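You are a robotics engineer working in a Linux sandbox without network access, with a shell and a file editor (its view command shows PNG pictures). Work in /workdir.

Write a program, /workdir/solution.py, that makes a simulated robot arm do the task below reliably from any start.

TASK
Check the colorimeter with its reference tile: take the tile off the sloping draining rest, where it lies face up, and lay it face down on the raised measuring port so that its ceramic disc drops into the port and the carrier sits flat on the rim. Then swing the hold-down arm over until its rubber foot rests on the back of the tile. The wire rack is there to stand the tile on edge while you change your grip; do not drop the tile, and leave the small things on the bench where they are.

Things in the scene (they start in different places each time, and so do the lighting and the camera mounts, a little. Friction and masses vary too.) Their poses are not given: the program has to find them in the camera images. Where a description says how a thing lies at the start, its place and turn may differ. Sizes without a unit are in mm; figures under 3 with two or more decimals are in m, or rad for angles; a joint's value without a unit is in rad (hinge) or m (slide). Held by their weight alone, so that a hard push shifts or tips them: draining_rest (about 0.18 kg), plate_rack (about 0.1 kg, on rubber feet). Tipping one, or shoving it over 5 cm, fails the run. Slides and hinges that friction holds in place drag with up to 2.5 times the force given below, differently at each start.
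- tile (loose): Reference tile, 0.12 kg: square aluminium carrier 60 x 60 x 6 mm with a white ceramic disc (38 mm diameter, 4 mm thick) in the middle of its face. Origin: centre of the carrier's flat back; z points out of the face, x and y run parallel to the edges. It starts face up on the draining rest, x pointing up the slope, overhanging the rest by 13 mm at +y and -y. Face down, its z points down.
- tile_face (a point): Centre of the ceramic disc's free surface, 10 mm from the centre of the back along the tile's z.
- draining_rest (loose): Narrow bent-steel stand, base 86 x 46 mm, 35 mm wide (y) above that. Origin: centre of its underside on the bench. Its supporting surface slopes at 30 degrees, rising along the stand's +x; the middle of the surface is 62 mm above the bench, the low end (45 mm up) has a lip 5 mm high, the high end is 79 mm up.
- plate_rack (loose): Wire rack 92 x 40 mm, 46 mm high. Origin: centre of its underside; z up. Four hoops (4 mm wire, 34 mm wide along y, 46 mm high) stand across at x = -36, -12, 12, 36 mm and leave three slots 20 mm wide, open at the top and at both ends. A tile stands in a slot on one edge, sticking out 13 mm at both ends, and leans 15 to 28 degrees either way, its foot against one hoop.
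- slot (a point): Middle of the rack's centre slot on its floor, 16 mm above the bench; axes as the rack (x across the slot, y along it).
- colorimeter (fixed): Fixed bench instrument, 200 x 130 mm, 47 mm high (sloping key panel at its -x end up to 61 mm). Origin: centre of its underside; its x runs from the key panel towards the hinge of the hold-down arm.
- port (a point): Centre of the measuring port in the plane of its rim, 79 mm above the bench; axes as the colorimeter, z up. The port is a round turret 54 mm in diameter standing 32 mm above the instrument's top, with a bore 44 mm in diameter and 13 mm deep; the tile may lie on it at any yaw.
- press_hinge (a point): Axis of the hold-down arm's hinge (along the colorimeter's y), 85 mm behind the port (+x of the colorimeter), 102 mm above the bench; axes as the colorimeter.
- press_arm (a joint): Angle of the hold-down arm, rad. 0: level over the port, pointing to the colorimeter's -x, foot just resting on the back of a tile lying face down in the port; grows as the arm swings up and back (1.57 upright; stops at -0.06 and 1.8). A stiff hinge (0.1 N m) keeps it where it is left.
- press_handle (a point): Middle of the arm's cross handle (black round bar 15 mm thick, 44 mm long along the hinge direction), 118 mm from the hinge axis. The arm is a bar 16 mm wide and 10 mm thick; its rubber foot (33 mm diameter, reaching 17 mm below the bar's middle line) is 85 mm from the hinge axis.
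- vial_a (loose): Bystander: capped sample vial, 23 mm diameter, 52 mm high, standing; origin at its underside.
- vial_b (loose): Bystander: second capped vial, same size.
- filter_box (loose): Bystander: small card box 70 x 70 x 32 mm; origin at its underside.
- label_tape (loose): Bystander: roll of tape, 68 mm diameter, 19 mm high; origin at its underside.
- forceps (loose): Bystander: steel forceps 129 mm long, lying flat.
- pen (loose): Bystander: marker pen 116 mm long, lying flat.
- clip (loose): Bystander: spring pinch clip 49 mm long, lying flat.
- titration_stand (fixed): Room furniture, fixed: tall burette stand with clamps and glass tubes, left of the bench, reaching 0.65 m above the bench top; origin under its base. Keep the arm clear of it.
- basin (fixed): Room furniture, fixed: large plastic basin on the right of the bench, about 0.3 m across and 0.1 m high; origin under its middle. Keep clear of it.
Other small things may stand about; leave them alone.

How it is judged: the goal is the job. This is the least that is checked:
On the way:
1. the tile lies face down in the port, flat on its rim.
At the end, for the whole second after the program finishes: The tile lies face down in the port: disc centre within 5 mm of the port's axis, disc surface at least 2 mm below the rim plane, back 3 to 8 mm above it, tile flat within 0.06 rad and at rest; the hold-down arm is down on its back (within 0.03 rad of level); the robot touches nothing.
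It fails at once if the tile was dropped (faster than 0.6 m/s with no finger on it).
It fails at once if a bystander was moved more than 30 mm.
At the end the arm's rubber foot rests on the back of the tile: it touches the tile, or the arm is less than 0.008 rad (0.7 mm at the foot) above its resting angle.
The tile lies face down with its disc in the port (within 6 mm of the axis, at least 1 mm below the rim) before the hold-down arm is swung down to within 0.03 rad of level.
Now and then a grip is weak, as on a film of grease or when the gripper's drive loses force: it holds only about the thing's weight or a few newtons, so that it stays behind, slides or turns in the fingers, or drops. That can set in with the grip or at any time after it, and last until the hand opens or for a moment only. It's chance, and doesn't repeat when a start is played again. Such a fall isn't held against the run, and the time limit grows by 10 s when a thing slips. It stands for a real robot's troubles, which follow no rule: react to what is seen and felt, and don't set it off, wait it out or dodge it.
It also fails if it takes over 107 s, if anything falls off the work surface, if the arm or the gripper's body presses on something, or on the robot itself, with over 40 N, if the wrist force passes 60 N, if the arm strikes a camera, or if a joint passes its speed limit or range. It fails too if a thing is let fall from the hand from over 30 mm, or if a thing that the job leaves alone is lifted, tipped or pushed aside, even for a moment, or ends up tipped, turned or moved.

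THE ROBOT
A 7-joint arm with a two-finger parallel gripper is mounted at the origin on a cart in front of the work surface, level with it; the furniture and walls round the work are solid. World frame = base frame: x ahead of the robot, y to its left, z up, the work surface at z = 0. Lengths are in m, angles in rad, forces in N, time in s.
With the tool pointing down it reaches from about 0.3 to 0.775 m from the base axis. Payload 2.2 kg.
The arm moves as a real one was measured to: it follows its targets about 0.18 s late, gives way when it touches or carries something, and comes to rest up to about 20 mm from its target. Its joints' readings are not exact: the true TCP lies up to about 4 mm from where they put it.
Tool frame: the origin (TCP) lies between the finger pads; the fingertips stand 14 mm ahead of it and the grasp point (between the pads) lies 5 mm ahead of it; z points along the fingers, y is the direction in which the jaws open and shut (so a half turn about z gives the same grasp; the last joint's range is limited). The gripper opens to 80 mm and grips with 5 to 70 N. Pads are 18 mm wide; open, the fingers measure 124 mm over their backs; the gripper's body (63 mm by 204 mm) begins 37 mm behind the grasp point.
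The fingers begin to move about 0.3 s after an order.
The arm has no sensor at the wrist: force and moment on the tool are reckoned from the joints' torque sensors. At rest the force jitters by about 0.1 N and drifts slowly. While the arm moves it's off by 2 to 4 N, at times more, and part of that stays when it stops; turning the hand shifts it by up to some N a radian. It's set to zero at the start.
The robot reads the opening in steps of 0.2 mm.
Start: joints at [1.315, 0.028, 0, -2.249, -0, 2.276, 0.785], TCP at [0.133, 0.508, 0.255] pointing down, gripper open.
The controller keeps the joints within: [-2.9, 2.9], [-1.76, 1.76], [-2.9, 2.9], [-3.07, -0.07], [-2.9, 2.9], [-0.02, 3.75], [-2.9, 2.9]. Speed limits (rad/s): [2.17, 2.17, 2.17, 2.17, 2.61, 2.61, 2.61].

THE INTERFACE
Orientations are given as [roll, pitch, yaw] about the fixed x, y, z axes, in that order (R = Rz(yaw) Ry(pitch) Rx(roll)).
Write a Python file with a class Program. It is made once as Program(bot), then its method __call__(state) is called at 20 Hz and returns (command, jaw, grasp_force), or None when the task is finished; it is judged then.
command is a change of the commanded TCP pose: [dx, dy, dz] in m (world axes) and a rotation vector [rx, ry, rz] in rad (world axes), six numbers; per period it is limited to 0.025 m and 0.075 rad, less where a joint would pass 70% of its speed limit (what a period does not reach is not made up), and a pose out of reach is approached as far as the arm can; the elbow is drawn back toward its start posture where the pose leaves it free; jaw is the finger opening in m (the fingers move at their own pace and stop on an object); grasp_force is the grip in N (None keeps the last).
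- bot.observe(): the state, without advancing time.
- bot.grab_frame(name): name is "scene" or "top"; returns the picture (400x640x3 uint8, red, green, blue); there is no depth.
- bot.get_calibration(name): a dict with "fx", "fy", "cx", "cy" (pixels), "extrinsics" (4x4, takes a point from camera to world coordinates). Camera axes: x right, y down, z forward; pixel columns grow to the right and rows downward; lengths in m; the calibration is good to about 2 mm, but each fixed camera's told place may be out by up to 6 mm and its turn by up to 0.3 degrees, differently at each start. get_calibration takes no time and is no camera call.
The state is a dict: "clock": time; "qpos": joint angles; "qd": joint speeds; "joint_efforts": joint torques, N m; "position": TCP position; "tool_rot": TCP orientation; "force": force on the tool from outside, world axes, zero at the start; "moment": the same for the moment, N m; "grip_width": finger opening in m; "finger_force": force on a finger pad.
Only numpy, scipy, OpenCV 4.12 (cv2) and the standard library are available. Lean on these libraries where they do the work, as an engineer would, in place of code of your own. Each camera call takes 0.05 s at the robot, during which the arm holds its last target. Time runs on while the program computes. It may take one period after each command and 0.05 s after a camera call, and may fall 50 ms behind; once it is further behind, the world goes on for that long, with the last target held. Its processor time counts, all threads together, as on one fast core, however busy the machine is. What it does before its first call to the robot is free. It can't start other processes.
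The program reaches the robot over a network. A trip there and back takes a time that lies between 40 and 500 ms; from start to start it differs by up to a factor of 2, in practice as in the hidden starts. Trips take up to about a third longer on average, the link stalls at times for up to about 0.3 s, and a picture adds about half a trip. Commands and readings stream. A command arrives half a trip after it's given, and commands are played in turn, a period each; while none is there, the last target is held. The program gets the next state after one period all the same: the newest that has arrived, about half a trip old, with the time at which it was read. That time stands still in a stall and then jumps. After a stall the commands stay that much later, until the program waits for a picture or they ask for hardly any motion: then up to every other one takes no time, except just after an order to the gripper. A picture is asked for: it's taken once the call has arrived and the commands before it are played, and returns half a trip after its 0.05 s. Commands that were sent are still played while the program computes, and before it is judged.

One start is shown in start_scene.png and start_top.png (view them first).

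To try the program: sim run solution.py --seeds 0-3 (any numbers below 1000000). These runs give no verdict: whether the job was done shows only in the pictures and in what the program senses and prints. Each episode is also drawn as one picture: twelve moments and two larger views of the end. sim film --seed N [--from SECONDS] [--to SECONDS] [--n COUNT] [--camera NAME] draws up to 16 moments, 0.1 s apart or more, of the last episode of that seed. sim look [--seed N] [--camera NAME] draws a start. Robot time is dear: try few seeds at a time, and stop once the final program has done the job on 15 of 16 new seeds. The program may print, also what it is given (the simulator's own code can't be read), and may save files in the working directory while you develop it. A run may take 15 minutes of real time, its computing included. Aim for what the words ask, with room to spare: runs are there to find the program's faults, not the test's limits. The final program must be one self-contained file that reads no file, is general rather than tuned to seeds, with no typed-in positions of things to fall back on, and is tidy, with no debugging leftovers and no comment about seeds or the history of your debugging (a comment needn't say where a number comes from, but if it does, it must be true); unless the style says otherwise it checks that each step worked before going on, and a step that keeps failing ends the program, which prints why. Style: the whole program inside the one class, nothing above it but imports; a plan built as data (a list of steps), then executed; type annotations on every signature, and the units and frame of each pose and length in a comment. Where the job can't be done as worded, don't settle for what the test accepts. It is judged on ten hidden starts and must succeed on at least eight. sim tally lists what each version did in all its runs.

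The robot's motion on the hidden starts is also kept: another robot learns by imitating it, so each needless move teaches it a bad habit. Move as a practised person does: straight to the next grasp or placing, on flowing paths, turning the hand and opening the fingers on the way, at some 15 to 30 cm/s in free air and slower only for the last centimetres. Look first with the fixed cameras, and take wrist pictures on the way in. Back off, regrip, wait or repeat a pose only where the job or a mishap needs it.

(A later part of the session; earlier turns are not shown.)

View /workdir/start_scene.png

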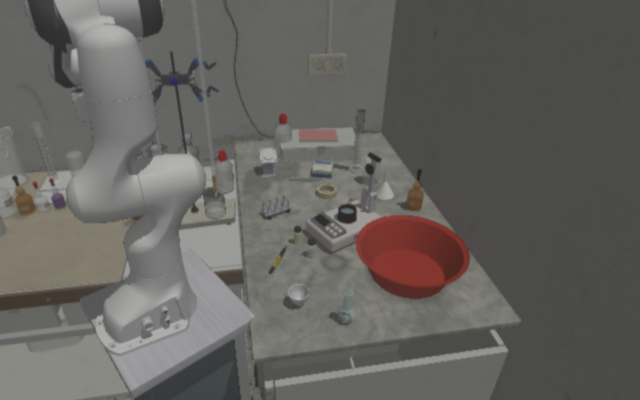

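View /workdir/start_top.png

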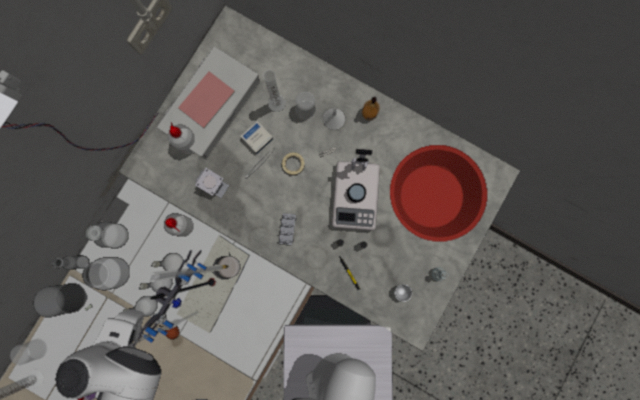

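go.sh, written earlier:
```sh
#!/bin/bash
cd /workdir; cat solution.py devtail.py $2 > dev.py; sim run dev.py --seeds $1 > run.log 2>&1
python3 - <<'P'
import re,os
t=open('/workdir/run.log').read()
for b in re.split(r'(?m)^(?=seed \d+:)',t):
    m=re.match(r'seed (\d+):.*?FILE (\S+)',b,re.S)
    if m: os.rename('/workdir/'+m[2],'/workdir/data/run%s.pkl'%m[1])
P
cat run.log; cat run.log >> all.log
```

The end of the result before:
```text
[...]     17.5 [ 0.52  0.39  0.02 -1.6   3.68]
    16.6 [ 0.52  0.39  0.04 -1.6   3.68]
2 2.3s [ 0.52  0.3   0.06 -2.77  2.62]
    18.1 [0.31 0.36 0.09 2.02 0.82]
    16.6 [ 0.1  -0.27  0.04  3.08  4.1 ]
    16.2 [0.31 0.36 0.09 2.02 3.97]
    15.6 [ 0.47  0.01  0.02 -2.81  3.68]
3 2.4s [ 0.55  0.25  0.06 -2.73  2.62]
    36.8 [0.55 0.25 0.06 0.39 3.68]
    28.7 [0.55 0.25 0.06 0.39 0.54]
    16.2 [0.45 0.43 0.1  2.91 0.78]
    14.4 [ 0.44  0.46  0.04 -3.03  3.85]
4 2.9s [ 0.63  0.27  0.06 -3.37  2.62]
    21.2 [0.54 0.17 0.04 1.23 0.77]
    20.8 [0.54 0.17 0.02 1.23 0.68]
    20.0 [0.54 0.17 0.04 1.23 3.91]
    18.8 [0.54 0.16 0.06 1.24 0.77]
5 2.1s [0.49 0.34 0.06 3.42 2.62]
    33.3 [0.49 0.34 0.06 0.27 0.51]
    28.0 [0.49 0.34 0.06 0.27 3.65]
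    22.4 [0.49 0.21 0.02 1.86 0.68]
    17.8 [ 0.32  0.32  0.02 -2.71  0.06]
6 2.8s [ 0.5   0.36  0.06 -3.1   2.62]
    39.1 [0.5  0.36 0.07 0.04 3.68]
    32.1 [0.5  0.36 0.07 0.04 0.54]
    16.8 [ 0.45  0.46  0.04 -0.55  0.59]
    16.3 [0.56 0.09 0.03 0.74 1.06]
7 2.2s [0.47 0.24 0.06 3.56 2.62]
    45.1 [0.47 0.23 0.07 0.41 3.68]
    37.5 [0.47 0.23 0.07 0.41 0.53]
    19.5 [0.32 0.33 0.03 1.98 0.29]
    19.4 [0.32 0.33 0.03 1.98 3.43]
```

```bash
cd /workdir; export OMP_NUM_THREADS=1 OPENBLAS_NUM_THREADS=1; python3 - <<'E'
from ed import *
edit('''        def score(pose: np.ndarray) -> float:
            frame = self._frame(pose)
''','''        def score(pose: np.ndarray, pictures: list) -> float:
            frame = self._frame(pose)
''','''1).max() for view in views)

        lying''','''1).max() for view in pictures)

        lying''',
'''        self.dbg = sorted([(score(p), p) for p in lying + standing], key=lambda a: -a[0])
        best = max(lying + standing, key=score)
        if score(best) < 8:
''','''        # What looked like the tile at the start does not count, except on the draining rest.
        options = [(score(pose, views) - 0.7 * max(score(pose, self.first_views), 0), pose)
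                   for pose in lying + standing]
        resting = self._locate_tile(views, self._pose(self.rest @ self._tile_on_rest(), 0))[0]
        options.append((score(resting, views) - 6, resting))
        self.dbg = sorted(options, key=lambda a: -a[0])
        merit, best = max(options, key=lambda option: option[0])
        if merit < 5:
''','np.arange(0, 1.3, 0.06)','np.arange(-1.2, 1.25, 0.08)','0.03 * np.sin(tilt) + 0.004','0.03 * abs(np.sin(tilt)) + 0.004',
'The pair is taken for the upper one, and the lower edge lies at some level (m).','The pair is taken to be level, and the lower edge to lie at one of these heights (m).')
edit('''    def _rest(s):''','''    def _find_tile(s, v):
        s.D['looks'][-1]['find'] = dict(rack=s.rack.copy())
        try: return super()._find_tile(v)
        finally: s.say('find', *['%.1f %s' % (a, b.round(3)) for a, b in getattr(s, 'dbg', [])[:3]])
    def _locate_tile(s, v, p):
        r = super()._locate_tile(v, p)
        if s.tag == '_lay': s.say('seat', ((r[0] - p) * [1e3, 1e3, 1e3, 57, 57]).round(1), round(r[1], 1))
        return r
    def _rest(s):''',fn='devtail.py')
E
cat > drop.py <<'E'

Dev = Program
DROPS = {0: [('_stand', 1, 4), ('_lay', 1, 3)], 1: [('_stand', 1, 30)], 2: [('_lay', 1, 14)], 3: [('_lay', 1, 42)]}
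class Program(Dev):
    def __call__(s, st):
        if not hasattr(s, 'cnt'): s.cnt = {}; s.last = None; s.n = 0; s.open = 0; s.drops = None
        r = super().__call__(st)
        if r is None: return r
        if s.drops is None:
            import os
            for k in DROPS:
                try: os.close(os.open('data/lock%d' % k, os.O_CREAT | os.O_EXCL)); s.drops = DROPS[k]; break
                except FileExistsError: pass
            print('drops', s.drops)
        if len(s.D['marks']) != s.last: s.last = len(s.D['marks']); s.n = 0; s.cnt[s.tag] = s.cnt.get(s.tag, 0) + 1
        s.n += 1
        if (s.tag, s.cnt[s.tag], s.n) in s.drops: s.open = 6; s.say('DROP')
        if s.open: s.open -= 1; return r[0], 0.064, r[2]
        return r
E
rm -f data/lock*; ./go.sh 1,2,3,7 drop.py
```

```text
seed 1: ran (50.02 s, 2.93 s of it while the program computed)
  peaks (forces smoothed over 0.04 s; joint_speed as a share of its limit): {'wrist_N': 7.3, 'joint_speed': 0.61}
  printed:
    0.7 == _take (0.2, -0.35, 0.0, '')
    drops [('_lay', 1, 14)]
    6.6 look bias [-3.   2.5  1.3] hold None track [-0.2 -3.9 -6.3  0.1  0.2] cpu 0.14
    8.1 rest err [ 0.   0.4 -0.7  0.1  0.3] F [-2.3 -0.2  3.7]
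    8.9 jaw 59.5 40.0 err [ 0.4 -0.  -1.1  0.1  0.3]
    8.9 == _stand (3.36, 0.0, 0.02, 'stand')
    14.1 look bias [-4.1  3.   3.1] hold [  -1.3    2.  -129.2] track [ 0.2  1.2 -8.   0.1 -0.2] cpu 0.44
    15.9 rest err [-2.7 -0.3  5.4  0.1  0. ] F [-1.4 10.1 -0.7]
    16.7 jaw 74.2 0.0 err [-2.5 -0.2  4.9  0.3  0.4]
    16.7 == _take (3.36, -0.35, 0.0, '')
    20.5 look bias [-0.5  1.7  2. ] hold None track [-4.3  0.2  1.1 -0.3  0. ] cpu 0.14
    22.0 rest err [-1.8 -0.1  0.1 -0.3  0.1] F [-2.9  9.3  1.9]
    22.9 jaw 59.5 39.9 err [-0.   1.5 -0.3 -0.2 -0. ]
    22.9 == _lay (0.97, 0.0, 0.0, 'lever')
    23.5 DROP
    Try 1 failed: the tile slipped out of the fingers.
    24.6 == _recover
    25.6 rest err [-2.8  0.2 -0.9  0.2  0.1] F [ 4.5  5.1 -0.2]
    28.9 find 40.6 [ 0.45   0.106  0.007 -0.212 -0.071] 35.7 [ 0.45   0.106  0.007 -0.212  3.07 ] 23.3 [ 0.449  0.104  0.03   1.345 -0.316]
    28.9 == _take (2.93, 0.0, 0.0, '')
    32.9 look bias [-1.   1.5  1.4] hold None track [ 0.3  0.  -1.5 -0.2  0.1] cpu 0.09
    34.6 rest err [-1.4 -0.1  0.2 -0.2  0.1] F [0.7 7.8 2. ]
    35.5 jaw 59.5 39.9 err [-1.3 -0.1  0.2 -0.1  0.2]
    35.5 == _lay (3.17, 0.0, 0.0, '')
    38.1 look bias [-2.6  1.9  1.6] hold [-1.3  3.1  3.6] track [ 0.6 -0.4 -4.6 -0.3  0.3] cpu 0.46
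    40.4 rest err [ 0.2 -0.4  3.6 -0.3  0.1] F [-2.2 10.2  4.4]
    41.2 jaw 73.5 0.0 err [-1.1  0.2  2.6 -0.3  0.1]
    43.0 seat [ 1.3  1.3  0.4  0.4 -0.1] 0.6
    43.0 == _swing (3.17, 0.0, 0.0, '')
    46.6 rest err [ 3.7  0.6  7.6  0.1 -0.7] F [-1.5  9.   9.2]
    Done: the tile is in the port and the hold-down arm is on it.
    FILE data/r_1799220210449017249.pkl trip 0.23 lever -0.006
seed 2: ran (48.8 s, 6.16 s of it while the program computed)
  peaks (forces smoothed over 0.04 s; joint_speed as a share of its limit): {'wrist_N': 16.37, 'joint_speed': 0.63}
  printed:
    0.8 == _take (0.37, -0.66, 0.0, '')
    drops [('_lay', 1, 42)]
    7.2 look bias [-1.   8.6  0.8] hold None track [-2.3 -9.9 -2.  -0.   0.1] cpu 0.14
    9.1 rest err [ 0.5  0.5 -1.1  0.1  0.3] F [ 0.8 -2.6 -0.9]
    10.0 jaw 59.5 40.0 err [ 0.3  0.4 -1.2  0.   0.3]
    10.0 == _stand (2.65, 0.0, -0.02, 'stand')
    14.6 look bias [0.2 4.5 1.2] hold [  -2.8    3.6 -112.3] track [-1.8  5.9 -4.6 -0.1 -0.3] cpu 0.61
    16.6 rest err [-1.3  0.4  2.5 -0.2 -0.2] F [0.3 1.4 1.5]
    17.4 jaw 77.6 0.0 err [-1.3  0.9  2.1  0.  -0.4]
    17.4 == _take (2.65, -0.35, 0.0, '')
    20.9 look bias [1.7 3.7 1.1] hold None track [-3.   1.3 -0.5  0.1  0.2] cpu 0.08
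    22.4 rest err [-2.4  0.8 -0.3  0.2  0.3] F [-0.4  0.7  0.7]
    23.3 jaw 59.5 39.9 err [-0.7  2.4  1.8 -0.2 -0.1]
    23.3 == _lay (1.33, 0.0, 0.0, 'lever')
    25.4 DROP
    27.3 look bias [-0.4  3.8 -1.4] hold [  0.3   4.9 -53. ] track [0.7 1.1 1.7 0.  0.3] cpu 0.64
    Try 1 failed: the tile slipped out of the fingers.
    27.6 == _recover
    28.0 rest err [-1.4  1.1 -0.7  0.   0.3] F [-2.  -4.1 -1.4]
    32.0 find 12.3 [0.276 0.399 0.067 1.017 3.698] 12.1 [0.276 0.399 0.067 1.017 0.557] 7.5 [ 0.227  0.485  0.094 -1.134  0.412]
    Try 2 failed: there is no way to do the job within reach and clear of things.
    32.0 == _recover
    33.0 rest err [-2.8  3.1  0.1 -1.1 -0.2] F [0.2 2.2 0.3]
    34.7 find 17.8 [ 0.29   0.419  0.102 -2.852  2.414] 17.0 [ 0.29   0.419  0.102 -2.852 -0.727] 8.9 [ 0.554  0.033  0.072 -3.026 -0.795]
    Try 3 failed: there is no way to do the job within reach and clear of things.
    34.7 == _recover
    35.6 rest err [-1.6  1.4 -0.3 -0.2 -0. ] F [-0.3  1.9 -0.1]
    37.2 find 7.3 [ 0.296  0.436  0.075 -1.761  0.316] 7.1 [ 0.296  0.436  0.075 -1.761  3.457] 6.6 [ 0.248  0.468  0.096 -2.03   3.616]
    Try 4 failed: there is no way to do the job within reach and clear of things.
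    37.2 == _recover
    38.6 rest err [-1.3  1.3 -0.1  0.2  0. ] F [-0.7  1.9 -0.2]
    40.2 find 10.4 [ 0.655 -0.25   0.026  1.874  2.268] 10.1 [ 0.655 -0.25   0.026  1.874 -0.874] 9.1 [ 0.3    0.358  0.024 -2.906  0.789]
    40.2 == _take (1.87, 0.35, 0.0, '')
    45.6 look bias [ 0.3  2.4 -0.8] hold None track [-4.8  4.6 -4.8  0.   0.4] cpu 0.14
    47.2 rest err [ 3.9 -5.2 24.4 -0.  -0.1] F [-5.5 -0.4 15.3]
    Try 5 failed: the fingers did not get round the tile.
    Stopped: 5 tries have failed.
    FILE data/r_1799220220910909566.pkl trip 0.26 lever 1.747
seed 3: ran (72.48 s, 5.67 s of it while the program computed)
  peaks (forces smoothed over 0.04 s; joint_speed as a share of its limit): {'wrist_N': 9.64, 'joint_speed': 0.63}
  printed:
    0.5 == _take (0.41, -0.66, 0.0, '')
    drops [('_stand', 1, 4), ('_lay', 1, 3)]
    6.7 look bias [-3.   1.   0.8] hold None track [-0.1 -2.1 -2.   0.   0.1] cpu 0.14
    8.5 rest err [ 0.4  0.4 -0.8  0.   0.4] F [ 1.  -2.4 -3.3]
    9.2 jaw 59.5 33.0 err [ 0.3  0.2 -1.1  0.   0.4]
    9.2 == _stand (-0.15, 0.0, 0.02, '')
    9.4 DROP
    Try 1 failed: the tile slipped out of the fingers.
    10.3 == _recover
    11.1 rest err [ 2.  -2.6  0.8  0.2  0.4] F [ 1.4 -2.1 -2.5]
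    14.4 find 25.3 [ 0.544  0.254  0.064 -2.736  2.614] 11.5 [ 0.14   0.513  0.052 -1.31   2.495] 11.3 [ 0.14   0.513  0.052 -1.31  -0.646]
    14.4 == _take (0.41, -0.66, 0.0, 'stand')
    18.9 look bias [-3.5  1.2  1.5] hold None track [-0.3  1.3 -1.4  0.3  0.3] cpu 0.12
    20.6 rest err [ 0.1  1.5 -0.7  0.3  0.4] F [ 0.1 -1.9 -2.8]
    21.4 jaw 59.5 40.0 err [-0.1  1.4 -0.9  0.3  0.4]
    21.4 == _stand (-0.16, 0.0, 0.02, '')
    Try 2 failed: the tile slipped out of the fingers.
    22.2 == _recover
    23.1 rest err [ 1.5 -2.1 -0.7  0.3  0.4] F [ 2.3 -2.3 -1.5]
    26.4 find 35.0 [ 0.541  0.261  0.064 -2.698  2.64 ] 29.9 [ 0.542  0.261  0.064 -2.717  2.607] 28.0 [ 0.541  0.261  0.064 -2.698 -0.502]
    26.4 == _take (0.44, -0.66, 0.0, 'stand')
    31.1 look bias [-4.   1.2  1.5] hold None track [ 0.7  0.7 -0.7  0.4  0.3] cpu 0.17
    32.9 rest err [ 0.3  1.1 -0.7  0.5  0.4] F [-0.4 -2.8 -3.3]
    33.6 jaw 59.5 34.2 err [ 0.1  1.  -0.8  0.5  0.4]
    33.6 == _stand (-0.16, 0.0, 0.02, '')
    36.8 look bias [-1.8 -2.1  0.3] hold [  -1.7    4.2 -113. ] track [-7.6  2.8 -2.1  0.2  0. ] cpu 0.43
    38.6 rest err [-1.8  2.5  1.6  0.4  0.5] F [-1.1 -5.4 -0.4]
    39.2 jaw 75.1 0.0 err [-1.6  2.   1.7  0.3  0.5]
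    39.2 == _take (-0.16, -0.58, 0.0, '')
    42.6 look bias [-2.1  1.1  2.1] hold None track [-2.8 -3.6 -4.5 -0.4  0.2] cpu 0.10
    44.0 rest err [-0.3  0.9 -0.2 -0.3  0.2] F [-1.  -2.7 -1.8]
    44.8 jaw 59.9 39.7 err [-0.   0.3 -0.2 -0.1  0.3]
    44.8 == _lay (-0.43, 0.0, 0.0, '')
    44.9 DROP
    Try 3 failed: the tile slipped out of the fingers.
    45.8 == _recover
    46.6 rest err [ 0.5  0.3 -0.1  0.1  0.4] F [ 1.  -3.4 -2.7]
    49.8 find 15.4 [ 0.51   0.066  0.046 -0.188 -1.271] 15.0 [ 0.511  0.072  0.046 -0.188 -1.271] 13.0 [ 0.509  0.06   0.046 -0.188 -1.271]
    49.8 == _take (-0.19, -0.47, 0.0, '')
    53.7 look bias [-2.8  0.5  3.2] hold None track [-2.8 -1.2 -5.8  0.1  0.1] cpu 0.11
    55.2 rest err [-0.3  0.1 -0.   0.2  0.3] F [-0.3 -3.8 -1.9]
    55.9 jaw 59.7 40.0 err [-0.1  0.4  0.1  0.   0.3]
    55.9 == _lay (1.46, 0.0, 0.0, '')
    60.1 look bias [-1.1 -0.6  1.6] hold [  1.7   0.7 -45.4] track [-1.8  3.9 -1.9 -0.3  0.2] cpu 0.43
    62.2 rest err [-0.6  1.6  3.9 -0.2 -0.3] F [-0.5 -1.8  1.9]
    62.9 jaw 72.9 0.0 err [-0.6  1.6  3.9 -0.2 -0.3]
    64.4 seat [ 1.   1.5  0.6 -1.7 -0.5] 5.5
    64.4 == _swing (3.34, 0.0, 0.0, 'lever')
    69.2 rest err [ 1.1  2.5  7.6 -0.3 -0.4] F [-5.6 -2.4  8.2]
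    Done: the tile is in the port and the hold-down arm is on it.
    FILE data/r_1799220293320126110.pkl trip 0.16 lever -0.001
seed 7: ran (47.51 s, 2.93 s of it while the program computed)
  peaks (forces smoothed over 0.04 s; joint_speed as a share of its limit): {'wrist_N': 8.42, 'joint_speed': 0.62}
  printed:
    0.5 == _take (0.42, -0.75, 0.0, '')
    drops [('_stand', 1, 30)]
    6.4 look bias [-3.   3.4  0.2] hold None track [-0.5 -4.9 -4.6 -0.   0. ] cpu 0.15
    8.2 rest err [ 0.6  0.5 -1.1  0.   0.4] F [ 2.1 -1.1 -0.7]
    8.9 jaw 59.5 40.0 err [ 0.5  0.4 -1.3  0.   0.4]
    8.9 == _stand (0.47, 0.0, -0.02, '')
    10.3 DROP
    12.3 look bias [-1.9 -1.7  1. ] hold [   6.1   -1.6 -107.2] track [-3.3  4.3 -0.8 -0.3  0.4] cpu 0.72
    Try 1 failed: the tile slipped out of the fingers.
    12.5 == _recover
    12.9 rest err [-2.  -0.7  0.1 -0.2  0.4] F [ 2.7 -5.5  0.7]
    15.9 find 36.9 [ 0.474  0.147  0.045 -2.672  2.035] 29.3 [ 0.474  0.147  0.045 -2.672 -1.107] 22.7 [ 0.473  0.147  0.045  0.489 -1.871]
    15.9 == _take (0.47, -0.35, 0.0, '')
    19.4 look bias [-2.2 -1.1  1.1] hold None track [-2.3  0.1 -4.6  0.4  0.2] cpu 0.10
    20.8 rest err [-0.2  1.3 -0.2 -0.1  0.3] F [ 0.8 -2.3  1.8]
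    21.6 jaw 59.5 40.0 err [ 0.1  1.2 -0.5 -0.1  0.3]
    21.6 == _stand (0.49, 0.0, -0.02, '')
    24.2 look bias [-1.6 -2.   1.4] hold [ -2.    4.7 -97.3] track [-2.6  1.1 -2.1 -0.2  0.2] cpu 0.66
    25.9 rest err [-0.2  0.7  7.8 -0.3  0.7] F [-2.8 -2.9  6.7]
    26.6 jaw 74.2 0.0 err [-1.6  0.6  5.  -0.4  0.6]
    26.6 == _take (0.49, -0.66, 0.0, '')
    29.7 look bias [-2.8  1.9  1.2] hold None track [-2.  -3.2 -2.6  0.3  0.1] cpu 0.17
    31.2 rest err [-0.2  1.5  0.  -0.   0.2] F [ 2.4 -1.2 -1.5]
    32.0 jaw 59.7 39.7 err [0.2 0.8 0.1 0.1 0.2]
    32.0 == _lay (0.06, 0.0, 0.0, '')
    35.5 look bias [-2.7 -2.5  0.8] hold [  1.5   1.8 -34.9] track [-1.7  5.2 -1.9  0.1  0.1] cpu 0.43
    37.6 rest err [1.6 1.1 5.7 0.1 0.8] F [-2.7 -2.7  2.7]
    38.3 jaw 76.7 0.0 err [0.3 0.9 4.1 0.1 0.7]
    39.9 seat [ 2.1 -0.8 -0.1 -0.6  0.3] 2.0
    39.9 == _swing (0.06, 0.0, 0.0, '')
    44.3 rest err [2.9 2.7 6.6 0.2 1. ] F [-2.2 -1.8  9.1]
    Done: the tile is in the port and the hold-down arm is on it.
    FILE data/r_1799220222208088948.pkl trip 0.17 lever -0.009
seed 1 drawn, picture: /workdir/pics/film_37_1.png
seed 2 drawn, picture: /workdir/pics/film_37_2.png
seed 3 drawn, picture: /workdir/pics/film_37_3.png
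seed 7 drawn, picture: /workdir/pics/film_37_7.png
4 run
```

```bash
cd /workdir; export OMP_NUM_THREADS=1 OPENBLAS_NUM_THREADS=1; cat > t27.py <<'E'
from rv import *
rows=[]
for s in eval(sys.argv[1]):
    D,P=loadrun(s)
    for L in [L for L in D['looks'] if 'find' in L][:1 if s==2 else 9]:
        rows.append(np.hstack([cv2.resize(crop(v[1],proj(v[0],np.array([.52,.12,.05])),90,2.6),(468,468)) for v in L['views']]))
rows+=[rows[0]*0]*(len(rows)%2)
cv2.imwrite('z.png',np.uint8(np.clip(np.vstack([np.hstack(rows[i:i+2]) for i in range(0,len(rows),2)])*1.25,0,255))[...,::-1])
E
grep -n "def crop" -A4 t1.py; sed -i 's/,90,2.6)/,90,3)/' t27.py; python3 t27.py 2,1,3,7
```

View /workdir/z.png

```text
10:def crop(img,uv,h,k):
11-    M=np.array([[1/k,0,uv[0]-h],[0,1/k,uv[1]-h]]); return cv2.warpAffine(img,M,(2*h*k,2*h*k),flags=cv2.INTER_LANCZOS4|cv2.WARP_INVERSE_MAP)
12-def st(x): 
13-    x=x.astype(float); lo,hi=np.percentile(x,[0.2,99.8]); return np.clip((x-lo)/(hi-lo)*255,0,255).astype(np.uint8)
14-if __name__=='__main__':
```

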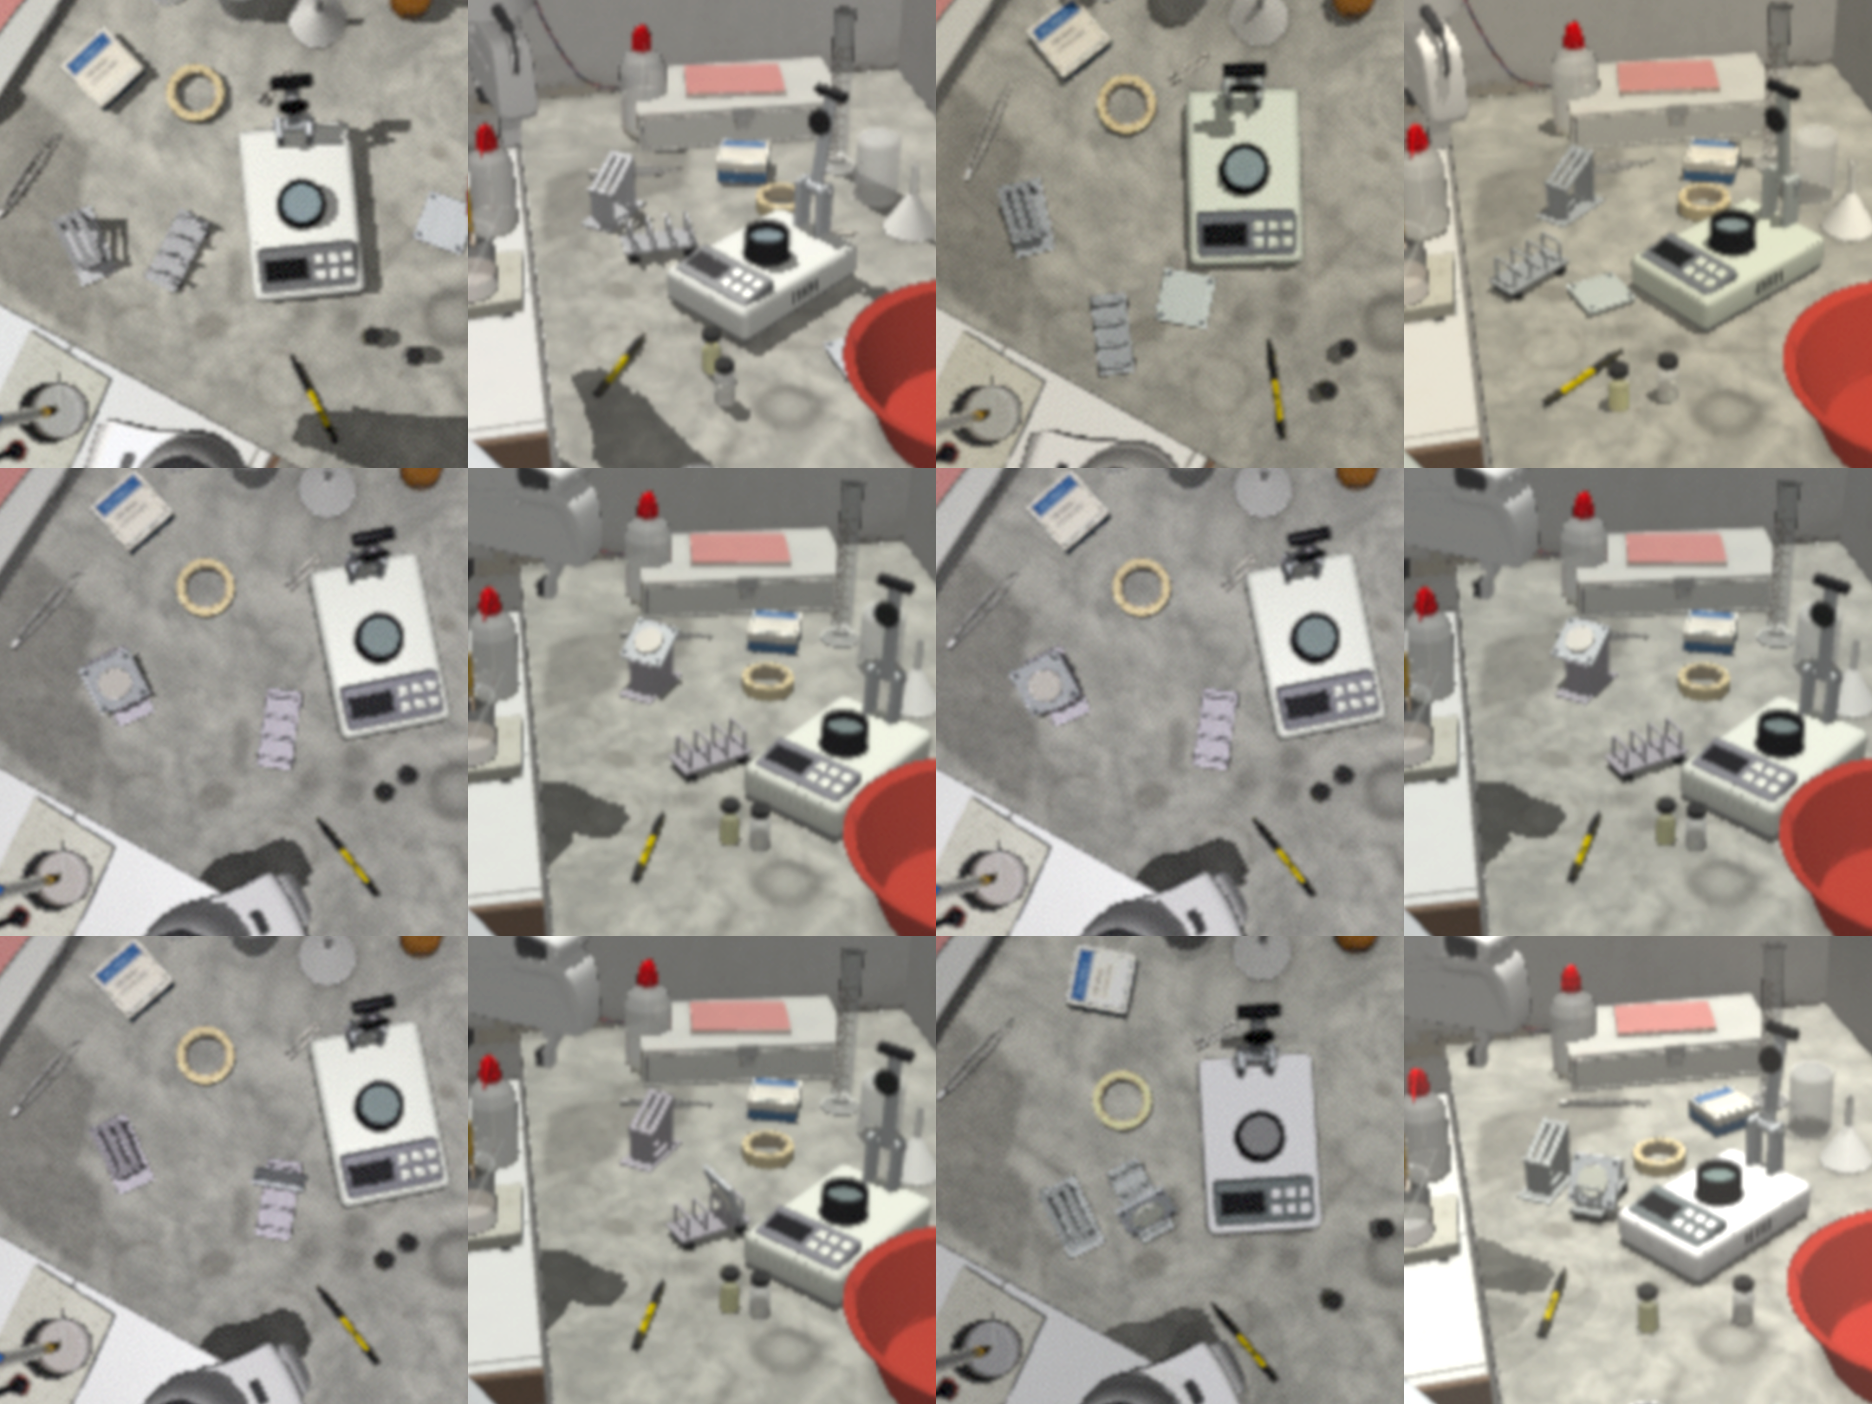

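```bash
cd /workdir; export OMP_NUM_THREADS=1 OPENBLAS_NUM_THREADS=1; cat > t28.py <<'E'
from rv import *
D,P=loadrun(2);L0=D['looks'][0];P.first_views=[P._view(v[0],v[1],qof(P,v[2])) for v in L0['views']]
L=[L for L in D['looks'] if 'find' in L][0];vs=setup(P,L);v=vs[0]
g=P._screw_guesses(vs);print(np.array(g))
im=cv2.resize(v.image,None,fx=3,fy=3,interpolation=cv2.INTER_CUBIC);d=np.abs(v.image.astype(int)-P.first_views[0].image).sum(2)
o=np.hstack([im[150:950,500:1400],np.uint8(v.spots*255)[150:950,500:1400,None].repeat(3,2)])
cv2.imwrite('z.png',np.vstack([o,np.hstack([cv2.resize(np.uint8(np.clip(np.abs(a.image.astype(int)-b.image)*3,0,255)),(900,562)) for a,b in zip(vs,P.first_views)])])[...,::-1])
E
python3 t28.py
```

View /workdir/z.png

```text
[[ 0.3   0.32  0.03 -0.32 -0.88]
 [ 0.48  0.51  0.01 -2.08 -0.24]
 [ 0.48  0.03  0.02  0.85 -0.48]
 [ 0.51  0.04  0.03 -1.64 -0.24]
 [ 0.3   0.32  0.04 -0.32 -0.88]
 [ 0.51  0.27  0.03 -1.51  0.48]
 [ 0.5   0.02  0.05 -2.06 -0.4 ]
 [ 0.55  0.03  0.05  1.32  0.72]
 [ 0.29  0.44  0.05  1.08 -0.56]
 [ 0.37  0.31  0.06  1.32 -0.24]
 [ 0.04 -0.3   0.07  1.59 -0.88]
 [ 0.28  0.4   0.07  1.02  0.56]
 [ 0.3   0.44  0.08 -1.78  0.32]
 [ 0.33  0.32  0.07  1.66 -0.24]
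 [ 0.37  0.31  0.07  1.32 -0.24]
 [ 0.33  0.32  0.09 -1.51  0.24]
 [ 0.04 -0.29  0.11  1.59 -0.96]
 [ 0.23  0.49  0.09 -1.12  0.4 ]]
```

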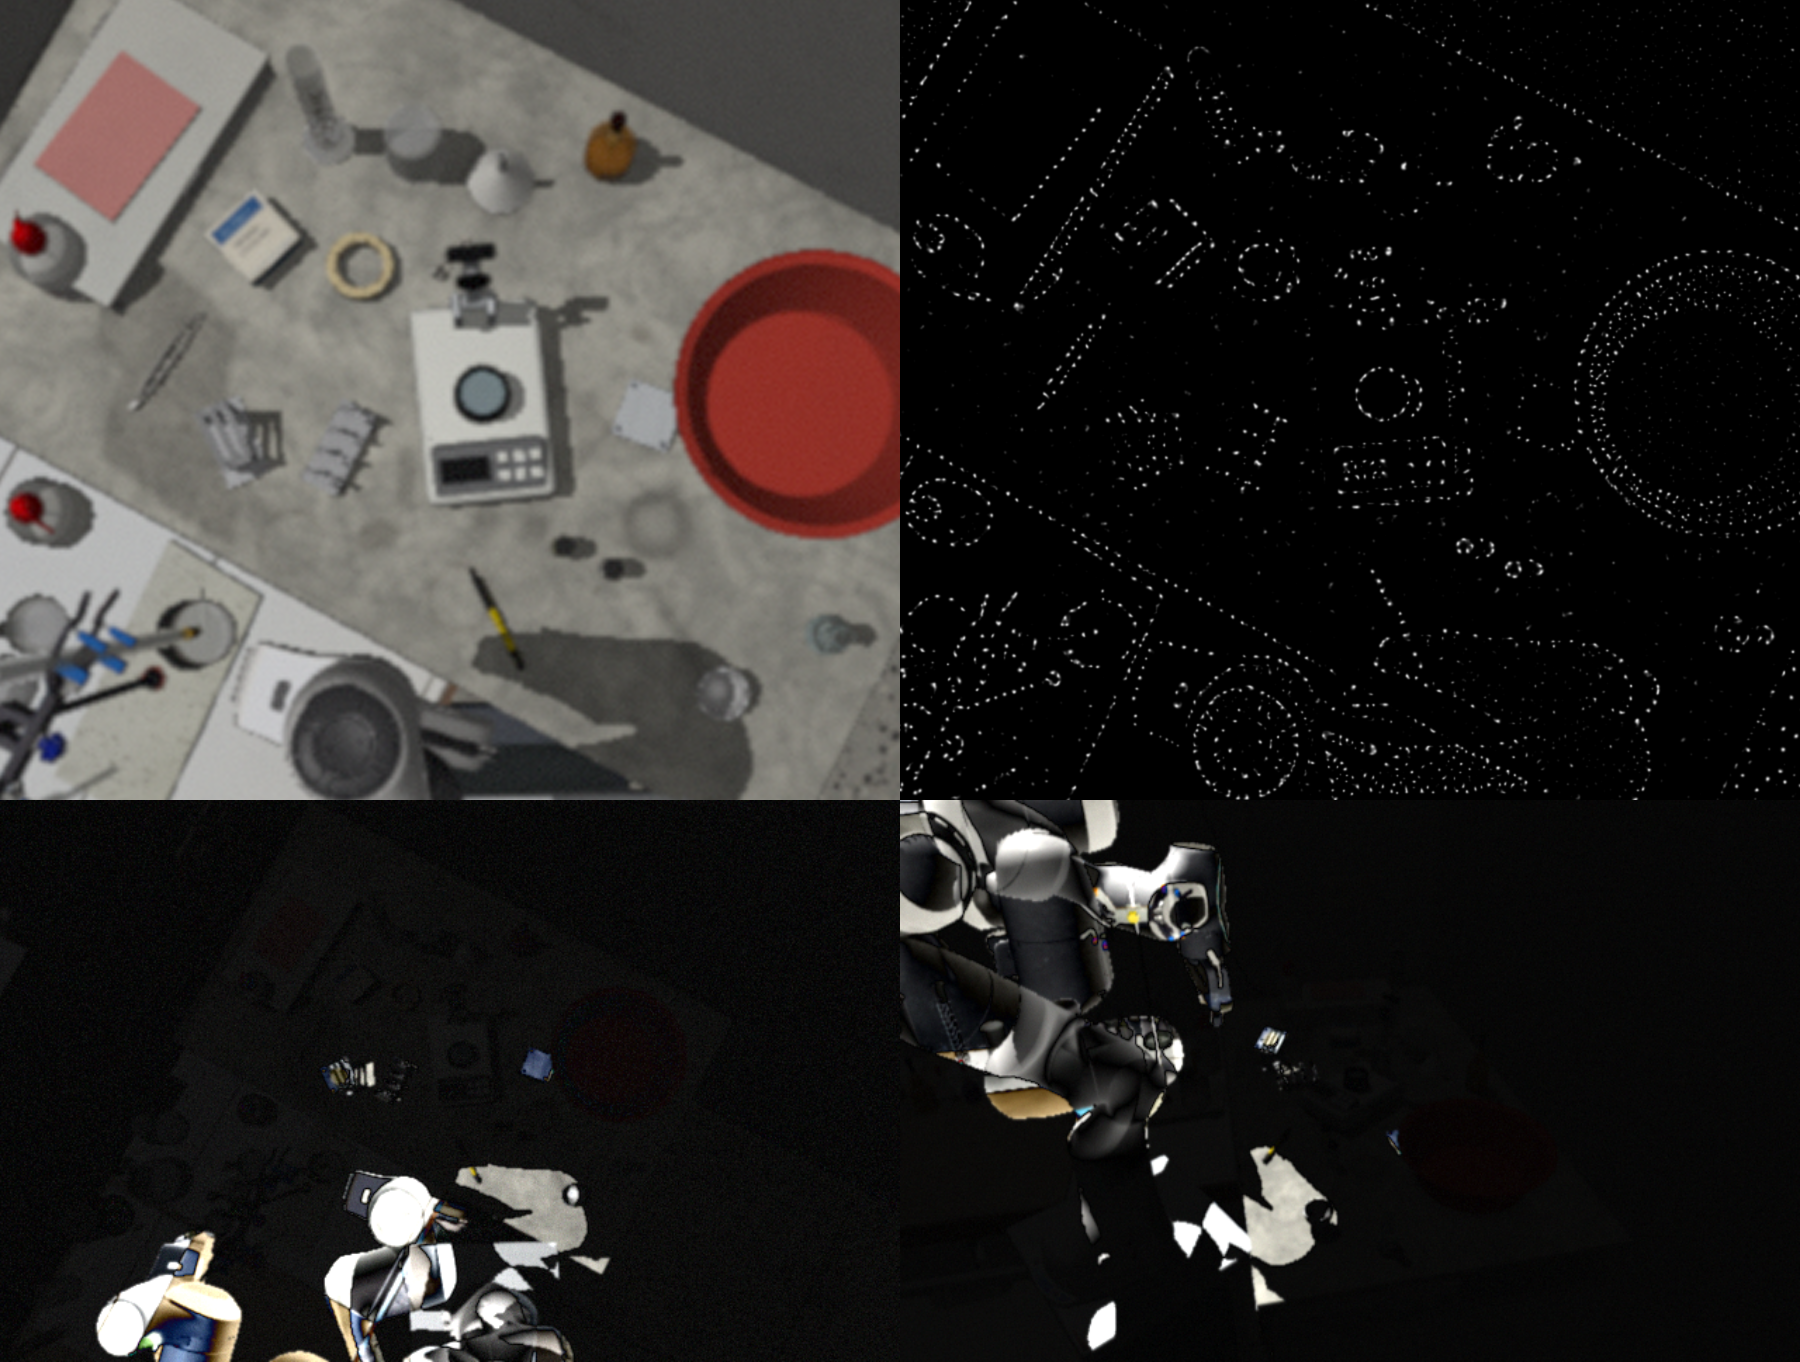

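```bash
cd /workdir; export OMP_NUM_THREADS=1 OPENBLAS_NUM_THREADS=1; python3 - <<'E'
from ed import *
edit('''        top = views[0]
        pixels = (cv2.connectedComponentsWithStats(np.uint8(top.spots > 0.4))[3][1:] + 0.5) / self.ZOOM - 0.5
        places = self._on_plane(top.camera, pixels, 0.04)
        near = (abs(np.hypot(places[:, 0], places[:, 1]) - 0.53) < 0.27) & (abs(places[:, 1] - 0.1) < 0.4)
''','''        top = views[0]
        pixels = (cv2.connectedComponentsWithStats(np.uint8(top.spots > 0.3))[3][1:] + 0.5) / self.ZOOM - 0.5
        places = self._on_plane(top.camera, pixels, 0.04)
        near = ((abs(np.hypot(places[:, 0], places[:, 1]) - 0.55) < 0.25) & (abs(places[:, 1] - 0.1) < 0.4)
                & (np.linalg.norm(places - self.basin[:3, 3], axis=1) > 0.13))
''',
'''            poses = np.vstack(poses)
            odds = sum(self._screw_odds(view, self._frame(poses)) for view in views)
            for _ in range(3):
''','''            poses = np.vstack(poses)
            odds = sum(self._screw_odds(view, self._frame(poses)) for view in views)
            for _ in range(min(3, len(poses))):
''',
'''        lying = [self._locate_tile(views, pose)[0] for pose in self._screw_guesses(views)]
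''','''        news = [self._news(view, first) for view, first in zip(views, self.first_views)]
        lying = [self._locate_tile(news, pose)[0] for pose in self._screw_guesses(news)]
''','''    def _screw_guesses(''','''    def _news(self, view: View, first: View) -> View:
        """A view without the dark spots in places that look as they did in the first one."""
        change = cv2.GaussianBlur(np.log((view.image + np.float32(20)) / (first.image + np.float32(20))), (0, 0), 0.8)
        changed = (abs(change - np.median(change)).max(2) > 0.05) & np.isinf(view.depth) & np.isinf(first.depth)
        changed = cv2.resize(cv2.dilate(np.uint8(changed), None), view.spots.shape[::-1])
        return view._replace(spots=view.spots * changed)

    def _screw_guesses(''')
E
cat > t28.py <<'E'
from rv import *;import time
from multiprocessing import Pool
def job(s):
    D,P=loadrun(s);L0=D['looks'][0];P.first_views=[P._view(v[0],v[1],qof(P,v[2])) for v in L0['views']];o=''
    for L in [L for L in D['looks'] if 'find' in L]:
        vs=setup(P,L);P.rack=L['find']['rack'];t=time.time()
        try:P._find_tile(vs)
        except P.Failure:pass
        o+='%s %.1fs '%(s,time.time()-t)+' '.join('%.1f %s'%(a,b.round(3)) for a,b in P.dbg[:4])+'\n'
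    return o
np.set_printoptions(precision=3)
print(''.join(Pool(4).map(job,eval(sys.argv[1]))))
E
python3 t28.py 2,1,3,7
```

```text
2 2.0s 19.7 [ 0.528 -0.124  0.028  2.735  0.237] 19.3 [ 0.518  0.281  0.081 -1.15   0.555] 17.5 [ 0.528 -0.124  0.028  2.735  3.378] 14.9 [ 0.518  0.281  0.081 -1.15   3.697]
2 1.6s 19.5 [ 0.518  0.281  0.081  1.989 -0.554] 17.8 [ 0.518 -0.111  0.098  1.035 -0.554] 17.6 [ 0.52  -0.113  0.081  1.034 -0.548] 15.4 [ 0.518 -0.111  0.098  1.035  2.587]
2 1.6s 21.8 [ 0.531 -0.127  0.006  2.757  0.085] 19.3 [ 0.518  0.281  0.081 -1.154  0.553] 19.3 [ 0.531 -0.127  0.006  2.757  3.226] 18.4 [ 0.528 -0.124  0.028  2.742  0.238]
2 1.6s 21.8 [ 0.531 -0.127  0.005  2.759  0.084] 19.7 [ 0.518  0.281  0.081  1.986 -0.553] 19.3 [ 0.531 -0.127  0.005  2.759  3.226] 17.2 [ 0.528 -0.124  0.028  2.744  0.238]
1 2.4s 40.7 [0.45  0.106 0.007 2.93  0.071] 35.8 [0.45  0.106 0.007 2.93  3.213] 23.7 [ 0.449  0.104  0.028  1.345 -0.253] 19.6 [ 0.447  0.102  0.083 -2.401  0.639]
3 2.1s 25.3 [ 0.544  0.254  0.064 -2.736  2.614] 16.4 [ 0.547  0.259  0.026 -2.704  3.312] 16.1 [ 0.543  0.255  0.058 -2.701  3.383] 15.0 [ 0.547  0.259  0.026 -2.704  0.171]
3 1.6s 34.8 [0.541 0.261 0.065 0.436 3.689] 29.9 [ 0.542  0.261  0.064 -2.717  2.607] 28.5 [0.541 0.261 0.065 0.436 0.548] 22.3 [ 0.542  0.265  0.045 -1.071  2.815]
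3 1.6s 16.4 [0.476 0.07  0.023 1.431 0.811] 15.8 [0.476 0.07  0.023 1.431 3.953] 15.4 [ 0.51   0.066  0.046 -0.188 -1.271] 15.0 [ 0.511  0.072  0.046 -0.188 -1.271]
7 1.9s 36.9 [0.474 0.147 0.045 0.481 4.2  ] 29.8 [0.474 0.147 0.045 0.481 1.058] 22.7 [ 0.473  0.147  0.045  0.489 -1.871] 17.0 [0.484 0.202 0.047 0.249 2.74 ]
```

```bash
cd /workdir; export OMP_NUM_THREADS=1 OPENBLAS_NUM_THREADS=1; python3 - <<'E'
from ed import *
method('_find_tile','''
    def _find_tile(self, views: list) -> np.ndarray:
        """Pose of a tile that is not in the hand: where its screws show, in the rack or on the rest."""
        def score(pose: np.ndarray, pictures: list) -> float:
            frame = self._frame(pose)
            return sum(self._match(view, [(self.shapes["tile"], frame)], 1).max()
                       + 0.015 * self._screw_odds(view, frame[None])[0] for view in pictures)

        news = [self._news(view, first) for view, first in zip(views, self.first_views)]
        lying = [self._locate_tile(news, pose)[0] for pose in self._screw_guesses(news)]
        lying = [pose * [1, 1, 1, 1, abs(pose[4]) > 0.13] + [0, 0, 0, 0, flip]
                 for pose in lying for flip in (0, np.pi)]
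        standing = [np.r_[(self.rack @ [slot + lean / 100, along, self.SLOT_FLOOR + 0.0295, 1])[:3],
                          self._yaw(self.rack), side * np.pi / 2 - lean]
                    for slot in self.SLOTS for along in (-0.012, -0.006, 0, 0.006, 0.012)
                    for lean in (-self.LEAN_REST, self.LEAN_REST) for side in (-1, 1)]
        resting = self._locate_tile(views, self._pose(self.rest @ self._tile_on_rest(), 0))[0]
        # What looked like the tile at the start counts for little, except on the draining rest.
        # Flat on the bench and standing in a slot are the likeliest ways to end up.
        options = [(score(pose, views) - 0.5 * max(score(pose, self.first_views), 0)
                    + 0.15 * (pose[2] < 0.01 or index >= len(lying)), pose)
                   for index, pose in enumerate(lying + standing)] + [(score(resting, views) - 0.2, resting)]
        self.dbg = sorted(options, key=lambda a: -a[0])
        merit, best = max(options, key=lambda option: option[0])
        if merit < 0.55:
            raise self.Failure("the tile cannot be found in the pictures")
        return best
''')
E
sed -i 's/%.1f %s/%.2f %s/' t28.py devtail.py; python3 t28.py 2,1,3,7
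```

```text
2 1.9s 0.64 [ 0.528 -0.124  0.028  2.735  0.237] 0.61 [ 0.518  0.281  0.081 -1.15   0.555] 0.53 [ 0.528 -0.124  0.028  2.735  3.378] 0.43 [ 0.518  0.281  0.081 -1.15   3.697]
2 1.5s 0.62 [ 0.518  0.281  0.081  1.989 -0.554] 0.56 [ 0.52  -0.113  0.081  1.034 -0.548] 0.52 [ 0.518 -0.111  0.098  1.035 -0.554] 0.44 [0.518 0.281 0.081 1.989 2.588]
2 1.5s 0.89 [ 0.531 -0.127  0.006  2.757  0.   ] 0.76 [ 0.531 -0.127  0.006  2.757  3.142] 0.62 [ 0.528 -0.124  0.028  2.742  0.238] 0.61 [ 0.518  0.281  0.081 -1.154  0.553]
2 1.5s 0.85 [ 0.531 -0.127  0.005  2.759  0.   ] 0.73 [ 0.531 -0.127  0.005  2.759  3.142] 0.62 [ 0.518  0.281  0.081  1.986 -0.553] 0.61 [ 0.528 -0.124  0.028  2.744  0.238]
1 1.7s 1.71 [0.45  0.106 0.007 2.93  0.   ] 1.45 [0.45  0.106 0.007 2.93  3.142] 0.83 [ 0.449  0.104  0.028  1.345 -0.253] 0.68 [ 0.448  0.104  0.045  1.344 -0.318]
3 1.8s 1.13 [ 0.544  0.254  0.064 -2.736  2.614] 0.57 [ 0.543  0.255  0.058 -2.701  3.383] 0.55 [ 0.547  0.259  0.026 -2.704  3.312] 0.45 [ 0.547  0.259  0.026 -2.704  0.171]
3 1.6s 1.19 [ 0.542  0.261  0.064 -2.717  2.607] 1.12 [0.541 0.261 0.065 0.436 3.689] 0.92 [0.541 0.261 0.065 0.436 0.548] 0.77 [ 0.542  0.265  0.045 -1.071  2.815]
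3 1.5s 0.94 [ 0.51   0.066  0.046 -0.188 -1.271] 0.92 [ 0.511  0.072  0.046 -0.188 -1.271] 0.83 [ 0.509  0.06   0.046 -0.188 -1.271] 0.80 [ 0.512  0.078  0.046 -0.188 -1.271]
7 1.7s 1.29 [0.474 0.147 0.045 0.481 4.2  ] 1.13 [ 0.473  0.147  0.045  0.489 -1.871] 0.91 [0.474 0.147 0.045 0.481 1.058] 0.87 [ 0.475  0.141  0.045  0.489 -1.871]
```

```bash
cd /workdir; export OMP_NUM_THREADS=1 OPENBLAS_NUM_THREADS=1; sim tally | tail -4; python3 - <<'E'
from ed import *
edit('''            odds = sum(self._screw_odds(view, self._frame(poses)) for view in views)
''','''            odds = sum(self._screw_odds(view, self._frame(poses)) for view in views) + 3 * (abs(poses[:, 4]) < 0.01)
''','after.hand[2] > 0.008','after.hand[2] > 0.013',
'''        return [(link, np.linspace(a, b, count), radius)''','''        rods += [(7, (0, side * .051, -.02), (0, side * .051, 0), .011, 2) for side in (-1, 1)]
        return [(link, np.linspace(a, b, count), radius)''',
'''        shifts = shift + self.draws[:, :3] @ np.linalg.cholesky(doubt).T
''','''        draws = self.draws[:15000]
        shifts = shift + draws[:, :3] @ np.linalg.cholesky(doubt).T
''','swivel * self.draws[:, 5]','swivel * draws[:, 5]','slide * self.draws[:, 3]','slide * draws[:, 3]','slide * self.draws[:, 4]','slide * draws[:, 4]',
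'''        """Cost of an outer slot, or of a hand that hides the tile on the port from the cameras."""
''','''        """Cost of an outer slot, of hiding the port from the cameras, or of coming near small things."""
        if step.action == "take" and after.hand[2] < 0.04:
            # Things on the bench show as fine detail in the first picture.
            top, frame = self.first_views[0], self._frame(after.hand)
            points = np.vstack([points for link, points, _ in self.balls if link == 7])
            points = points @ frame[:3, :3].T + frame[:3, 3]
            column, row = np.int32(self._project(top.camera, points * [1, 1, 0.5]).clip(0, [639, 399])).T
            detail = cv2.blur(abs(top.bands[..., 0]), (9, 9))[row, column]
            return float(np.clip(detail - 0.2, 0.005, None) @ np.clip(1 - points[:, 2] / 0.075, 0, 1) * 40)
''')
E
python3 t28.py 2,1,3,7 | cut -c1-150; python3 - <<'E'
from rv import *
D,P=loadrun(2);v=D['looks'][0]['views'][0];b=cv2.blur(abs(P._bands(v[1])[...,0]),(9,9));print(np.percentile(b[120:260,200:400],[10,30,50,70,90]))
cv2.imwrite('z.png',cv2.resize(np.hstack([v[1][...,::-1],np.uint8(np.clip((b-.2)*1000,0,255))[...,None].repeat(3,2)]),None,fx=1.4,fy=1.4))
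E
python3 off.py 'range(24)' > off.log; grep -c swing off.log; awk '{for(i=1;i<=NF;i++) if($i=="room" && $(i+1)<6) print}' off.log | cut -c1-120
```

View /workdir/z.png

```text
version 5, dev.py: 3 runs, on seeds 0,16,19; peak wrist force 41 N, highest fall 0 mm, largest shift of a thing to be left alone 5 mm
version 6, dev.py: 4 runs, on seeds 4,9,16,19; peak wrist force 10 N, highest fall 0 mm, largest shift of a thing to be left alone 1 mm
version 7, dev.py: 4 runs, on seeds 1-3,7; peak wrist force 16 N, highest fall 36 mm, largest shift of a thing to be left alone 6 mm
The program as it stands hasn't run.
2 2.4s 0.64 [ 0.528 -0.124  0.028  2.735  0.237] 0.61 [ 0.518  0.281  0.081 -1.15   0.555] 0.53 [ 0.528 -0.124  0.028  2.735  3.378] 0.43 [ 0.518  0.2
2 2.4s 0.62 [ 0.518  0.281  0.081  1.989 -0.554] 0.56 [ 0.52  -0.113  0.081  1.034 -0.548] 0.52 [ 0.518 -0.111  0.098  1.035 -0.554] 0.44 [0.518 0.281
2 2.2s 0.89 [ 0.531 -0.127  0.006  2.757  0.   ] 0.76 [ 0.531 -0.127  0.006  2.757  3.142] 0.62 [ 0.528 -0.124  0.028  2.742  0.238] 0.61 [ 0.518  0.2
2 2.3s 0.85 [ 0.531 -0.127  0.005  2.759  0.   ] 0.73 [ 0.531 -0.127  0.005  2.759  3.142] 0.62 [ 0.518  0.281  0.081  1.986 -0.553] 0.61 [ 0.528 -0.1
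1 2.6s 1.71 [0.45  0.106 0.007 2.93  0.   ] 1.45 [0.45  0.106 0.007 2.93  3.142] 0.83 [ 0.449  0.104  0.028  1.345 -0.253] 0.68 [ 0.448  0.104  0.045 
3 2.5s 1.13 [ 0.544  0.254  0.064 -2.736  2.614] 0.65 [ 0.549  0.263  0.004 -2.709  3.142] 0.58 [ 0.549  0.263  0.004 -2.709  0.   ] 0.57 [ 0.543  0.2
3 2.5s 1.19 [ 0.542  0.261  0.064 -2.717  2.607] 1.12 [0.541 0.261 0.065 0.436 3.689] 0.92 [0.541 0.261 0.065 0.436 0.548] 0.77 [ 0.542  0.265  0.045 
3 2.5s 0.94 [ 0.51   0.066  0.046 -0.188 -1.271] 0.92 [ 0.511  0.072  0.046 -0.188 -1.271] 0.83 [ 0.509  0.06   0.046 -0.188 -1.271] 0.80 [ 0.512  0.0
7 2.7s 1.29 [0.474 0.147 0.045 0.481 4.2  ] 1.13 [ 0.473  0.147  0.045  0.489 -1.871] 0.91 [0.474 0.147 0.045 0.481 1.058] 0.87 [ 0.475  0.141  0.045 

[0.11 0.15 0.23 0.4  0.61]
24
     take hd 0.47 tilt -33 slot 0 ws | stand -5 | 5.2s room -5 (ob 0 at 97%) play 0.14 (j4) vmax 1.82 q [ 0.6  1.   0.  
     stand hd 0.81 tilt 37 slot 24 ws | stand -9 | 3.6s room -9 (ob 0 at 12%) play 0.09 (j6) vmax 3.35 q [-0.8  0.9  1. 
     take hd 0.46 tilt -33 slot 0 ws | stand 2 | 5.2s room 2 (ob 0 at 98%) play 0.12 (j4) vmax 1.86 q [ 0.6  1.   0.  -1
     stand hd 3.18 tilt 37 slot 0 ws | stand -3 | 4.5s room -3 (ob 0 at 9%) play 0.43 (j4) vmax 1.63 q [ 0.   0.8  0.2 -
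     lay hd 1.41 tilt 53 slot 0 wl | stand 78 | 4.2s room 5 (ob 2 at 98%) play 0.34 (j6) vmax 1.07 q [-0.4  0.6  0.1 -2.
     take hd 3.30 tilt -20 slot 0 wl | stand 64 | 2.9s room 5 (ob 6 at 64%) play 0.37 (j4) vmax 1.43 q [ 0.4  0.6 -0.1 -
```

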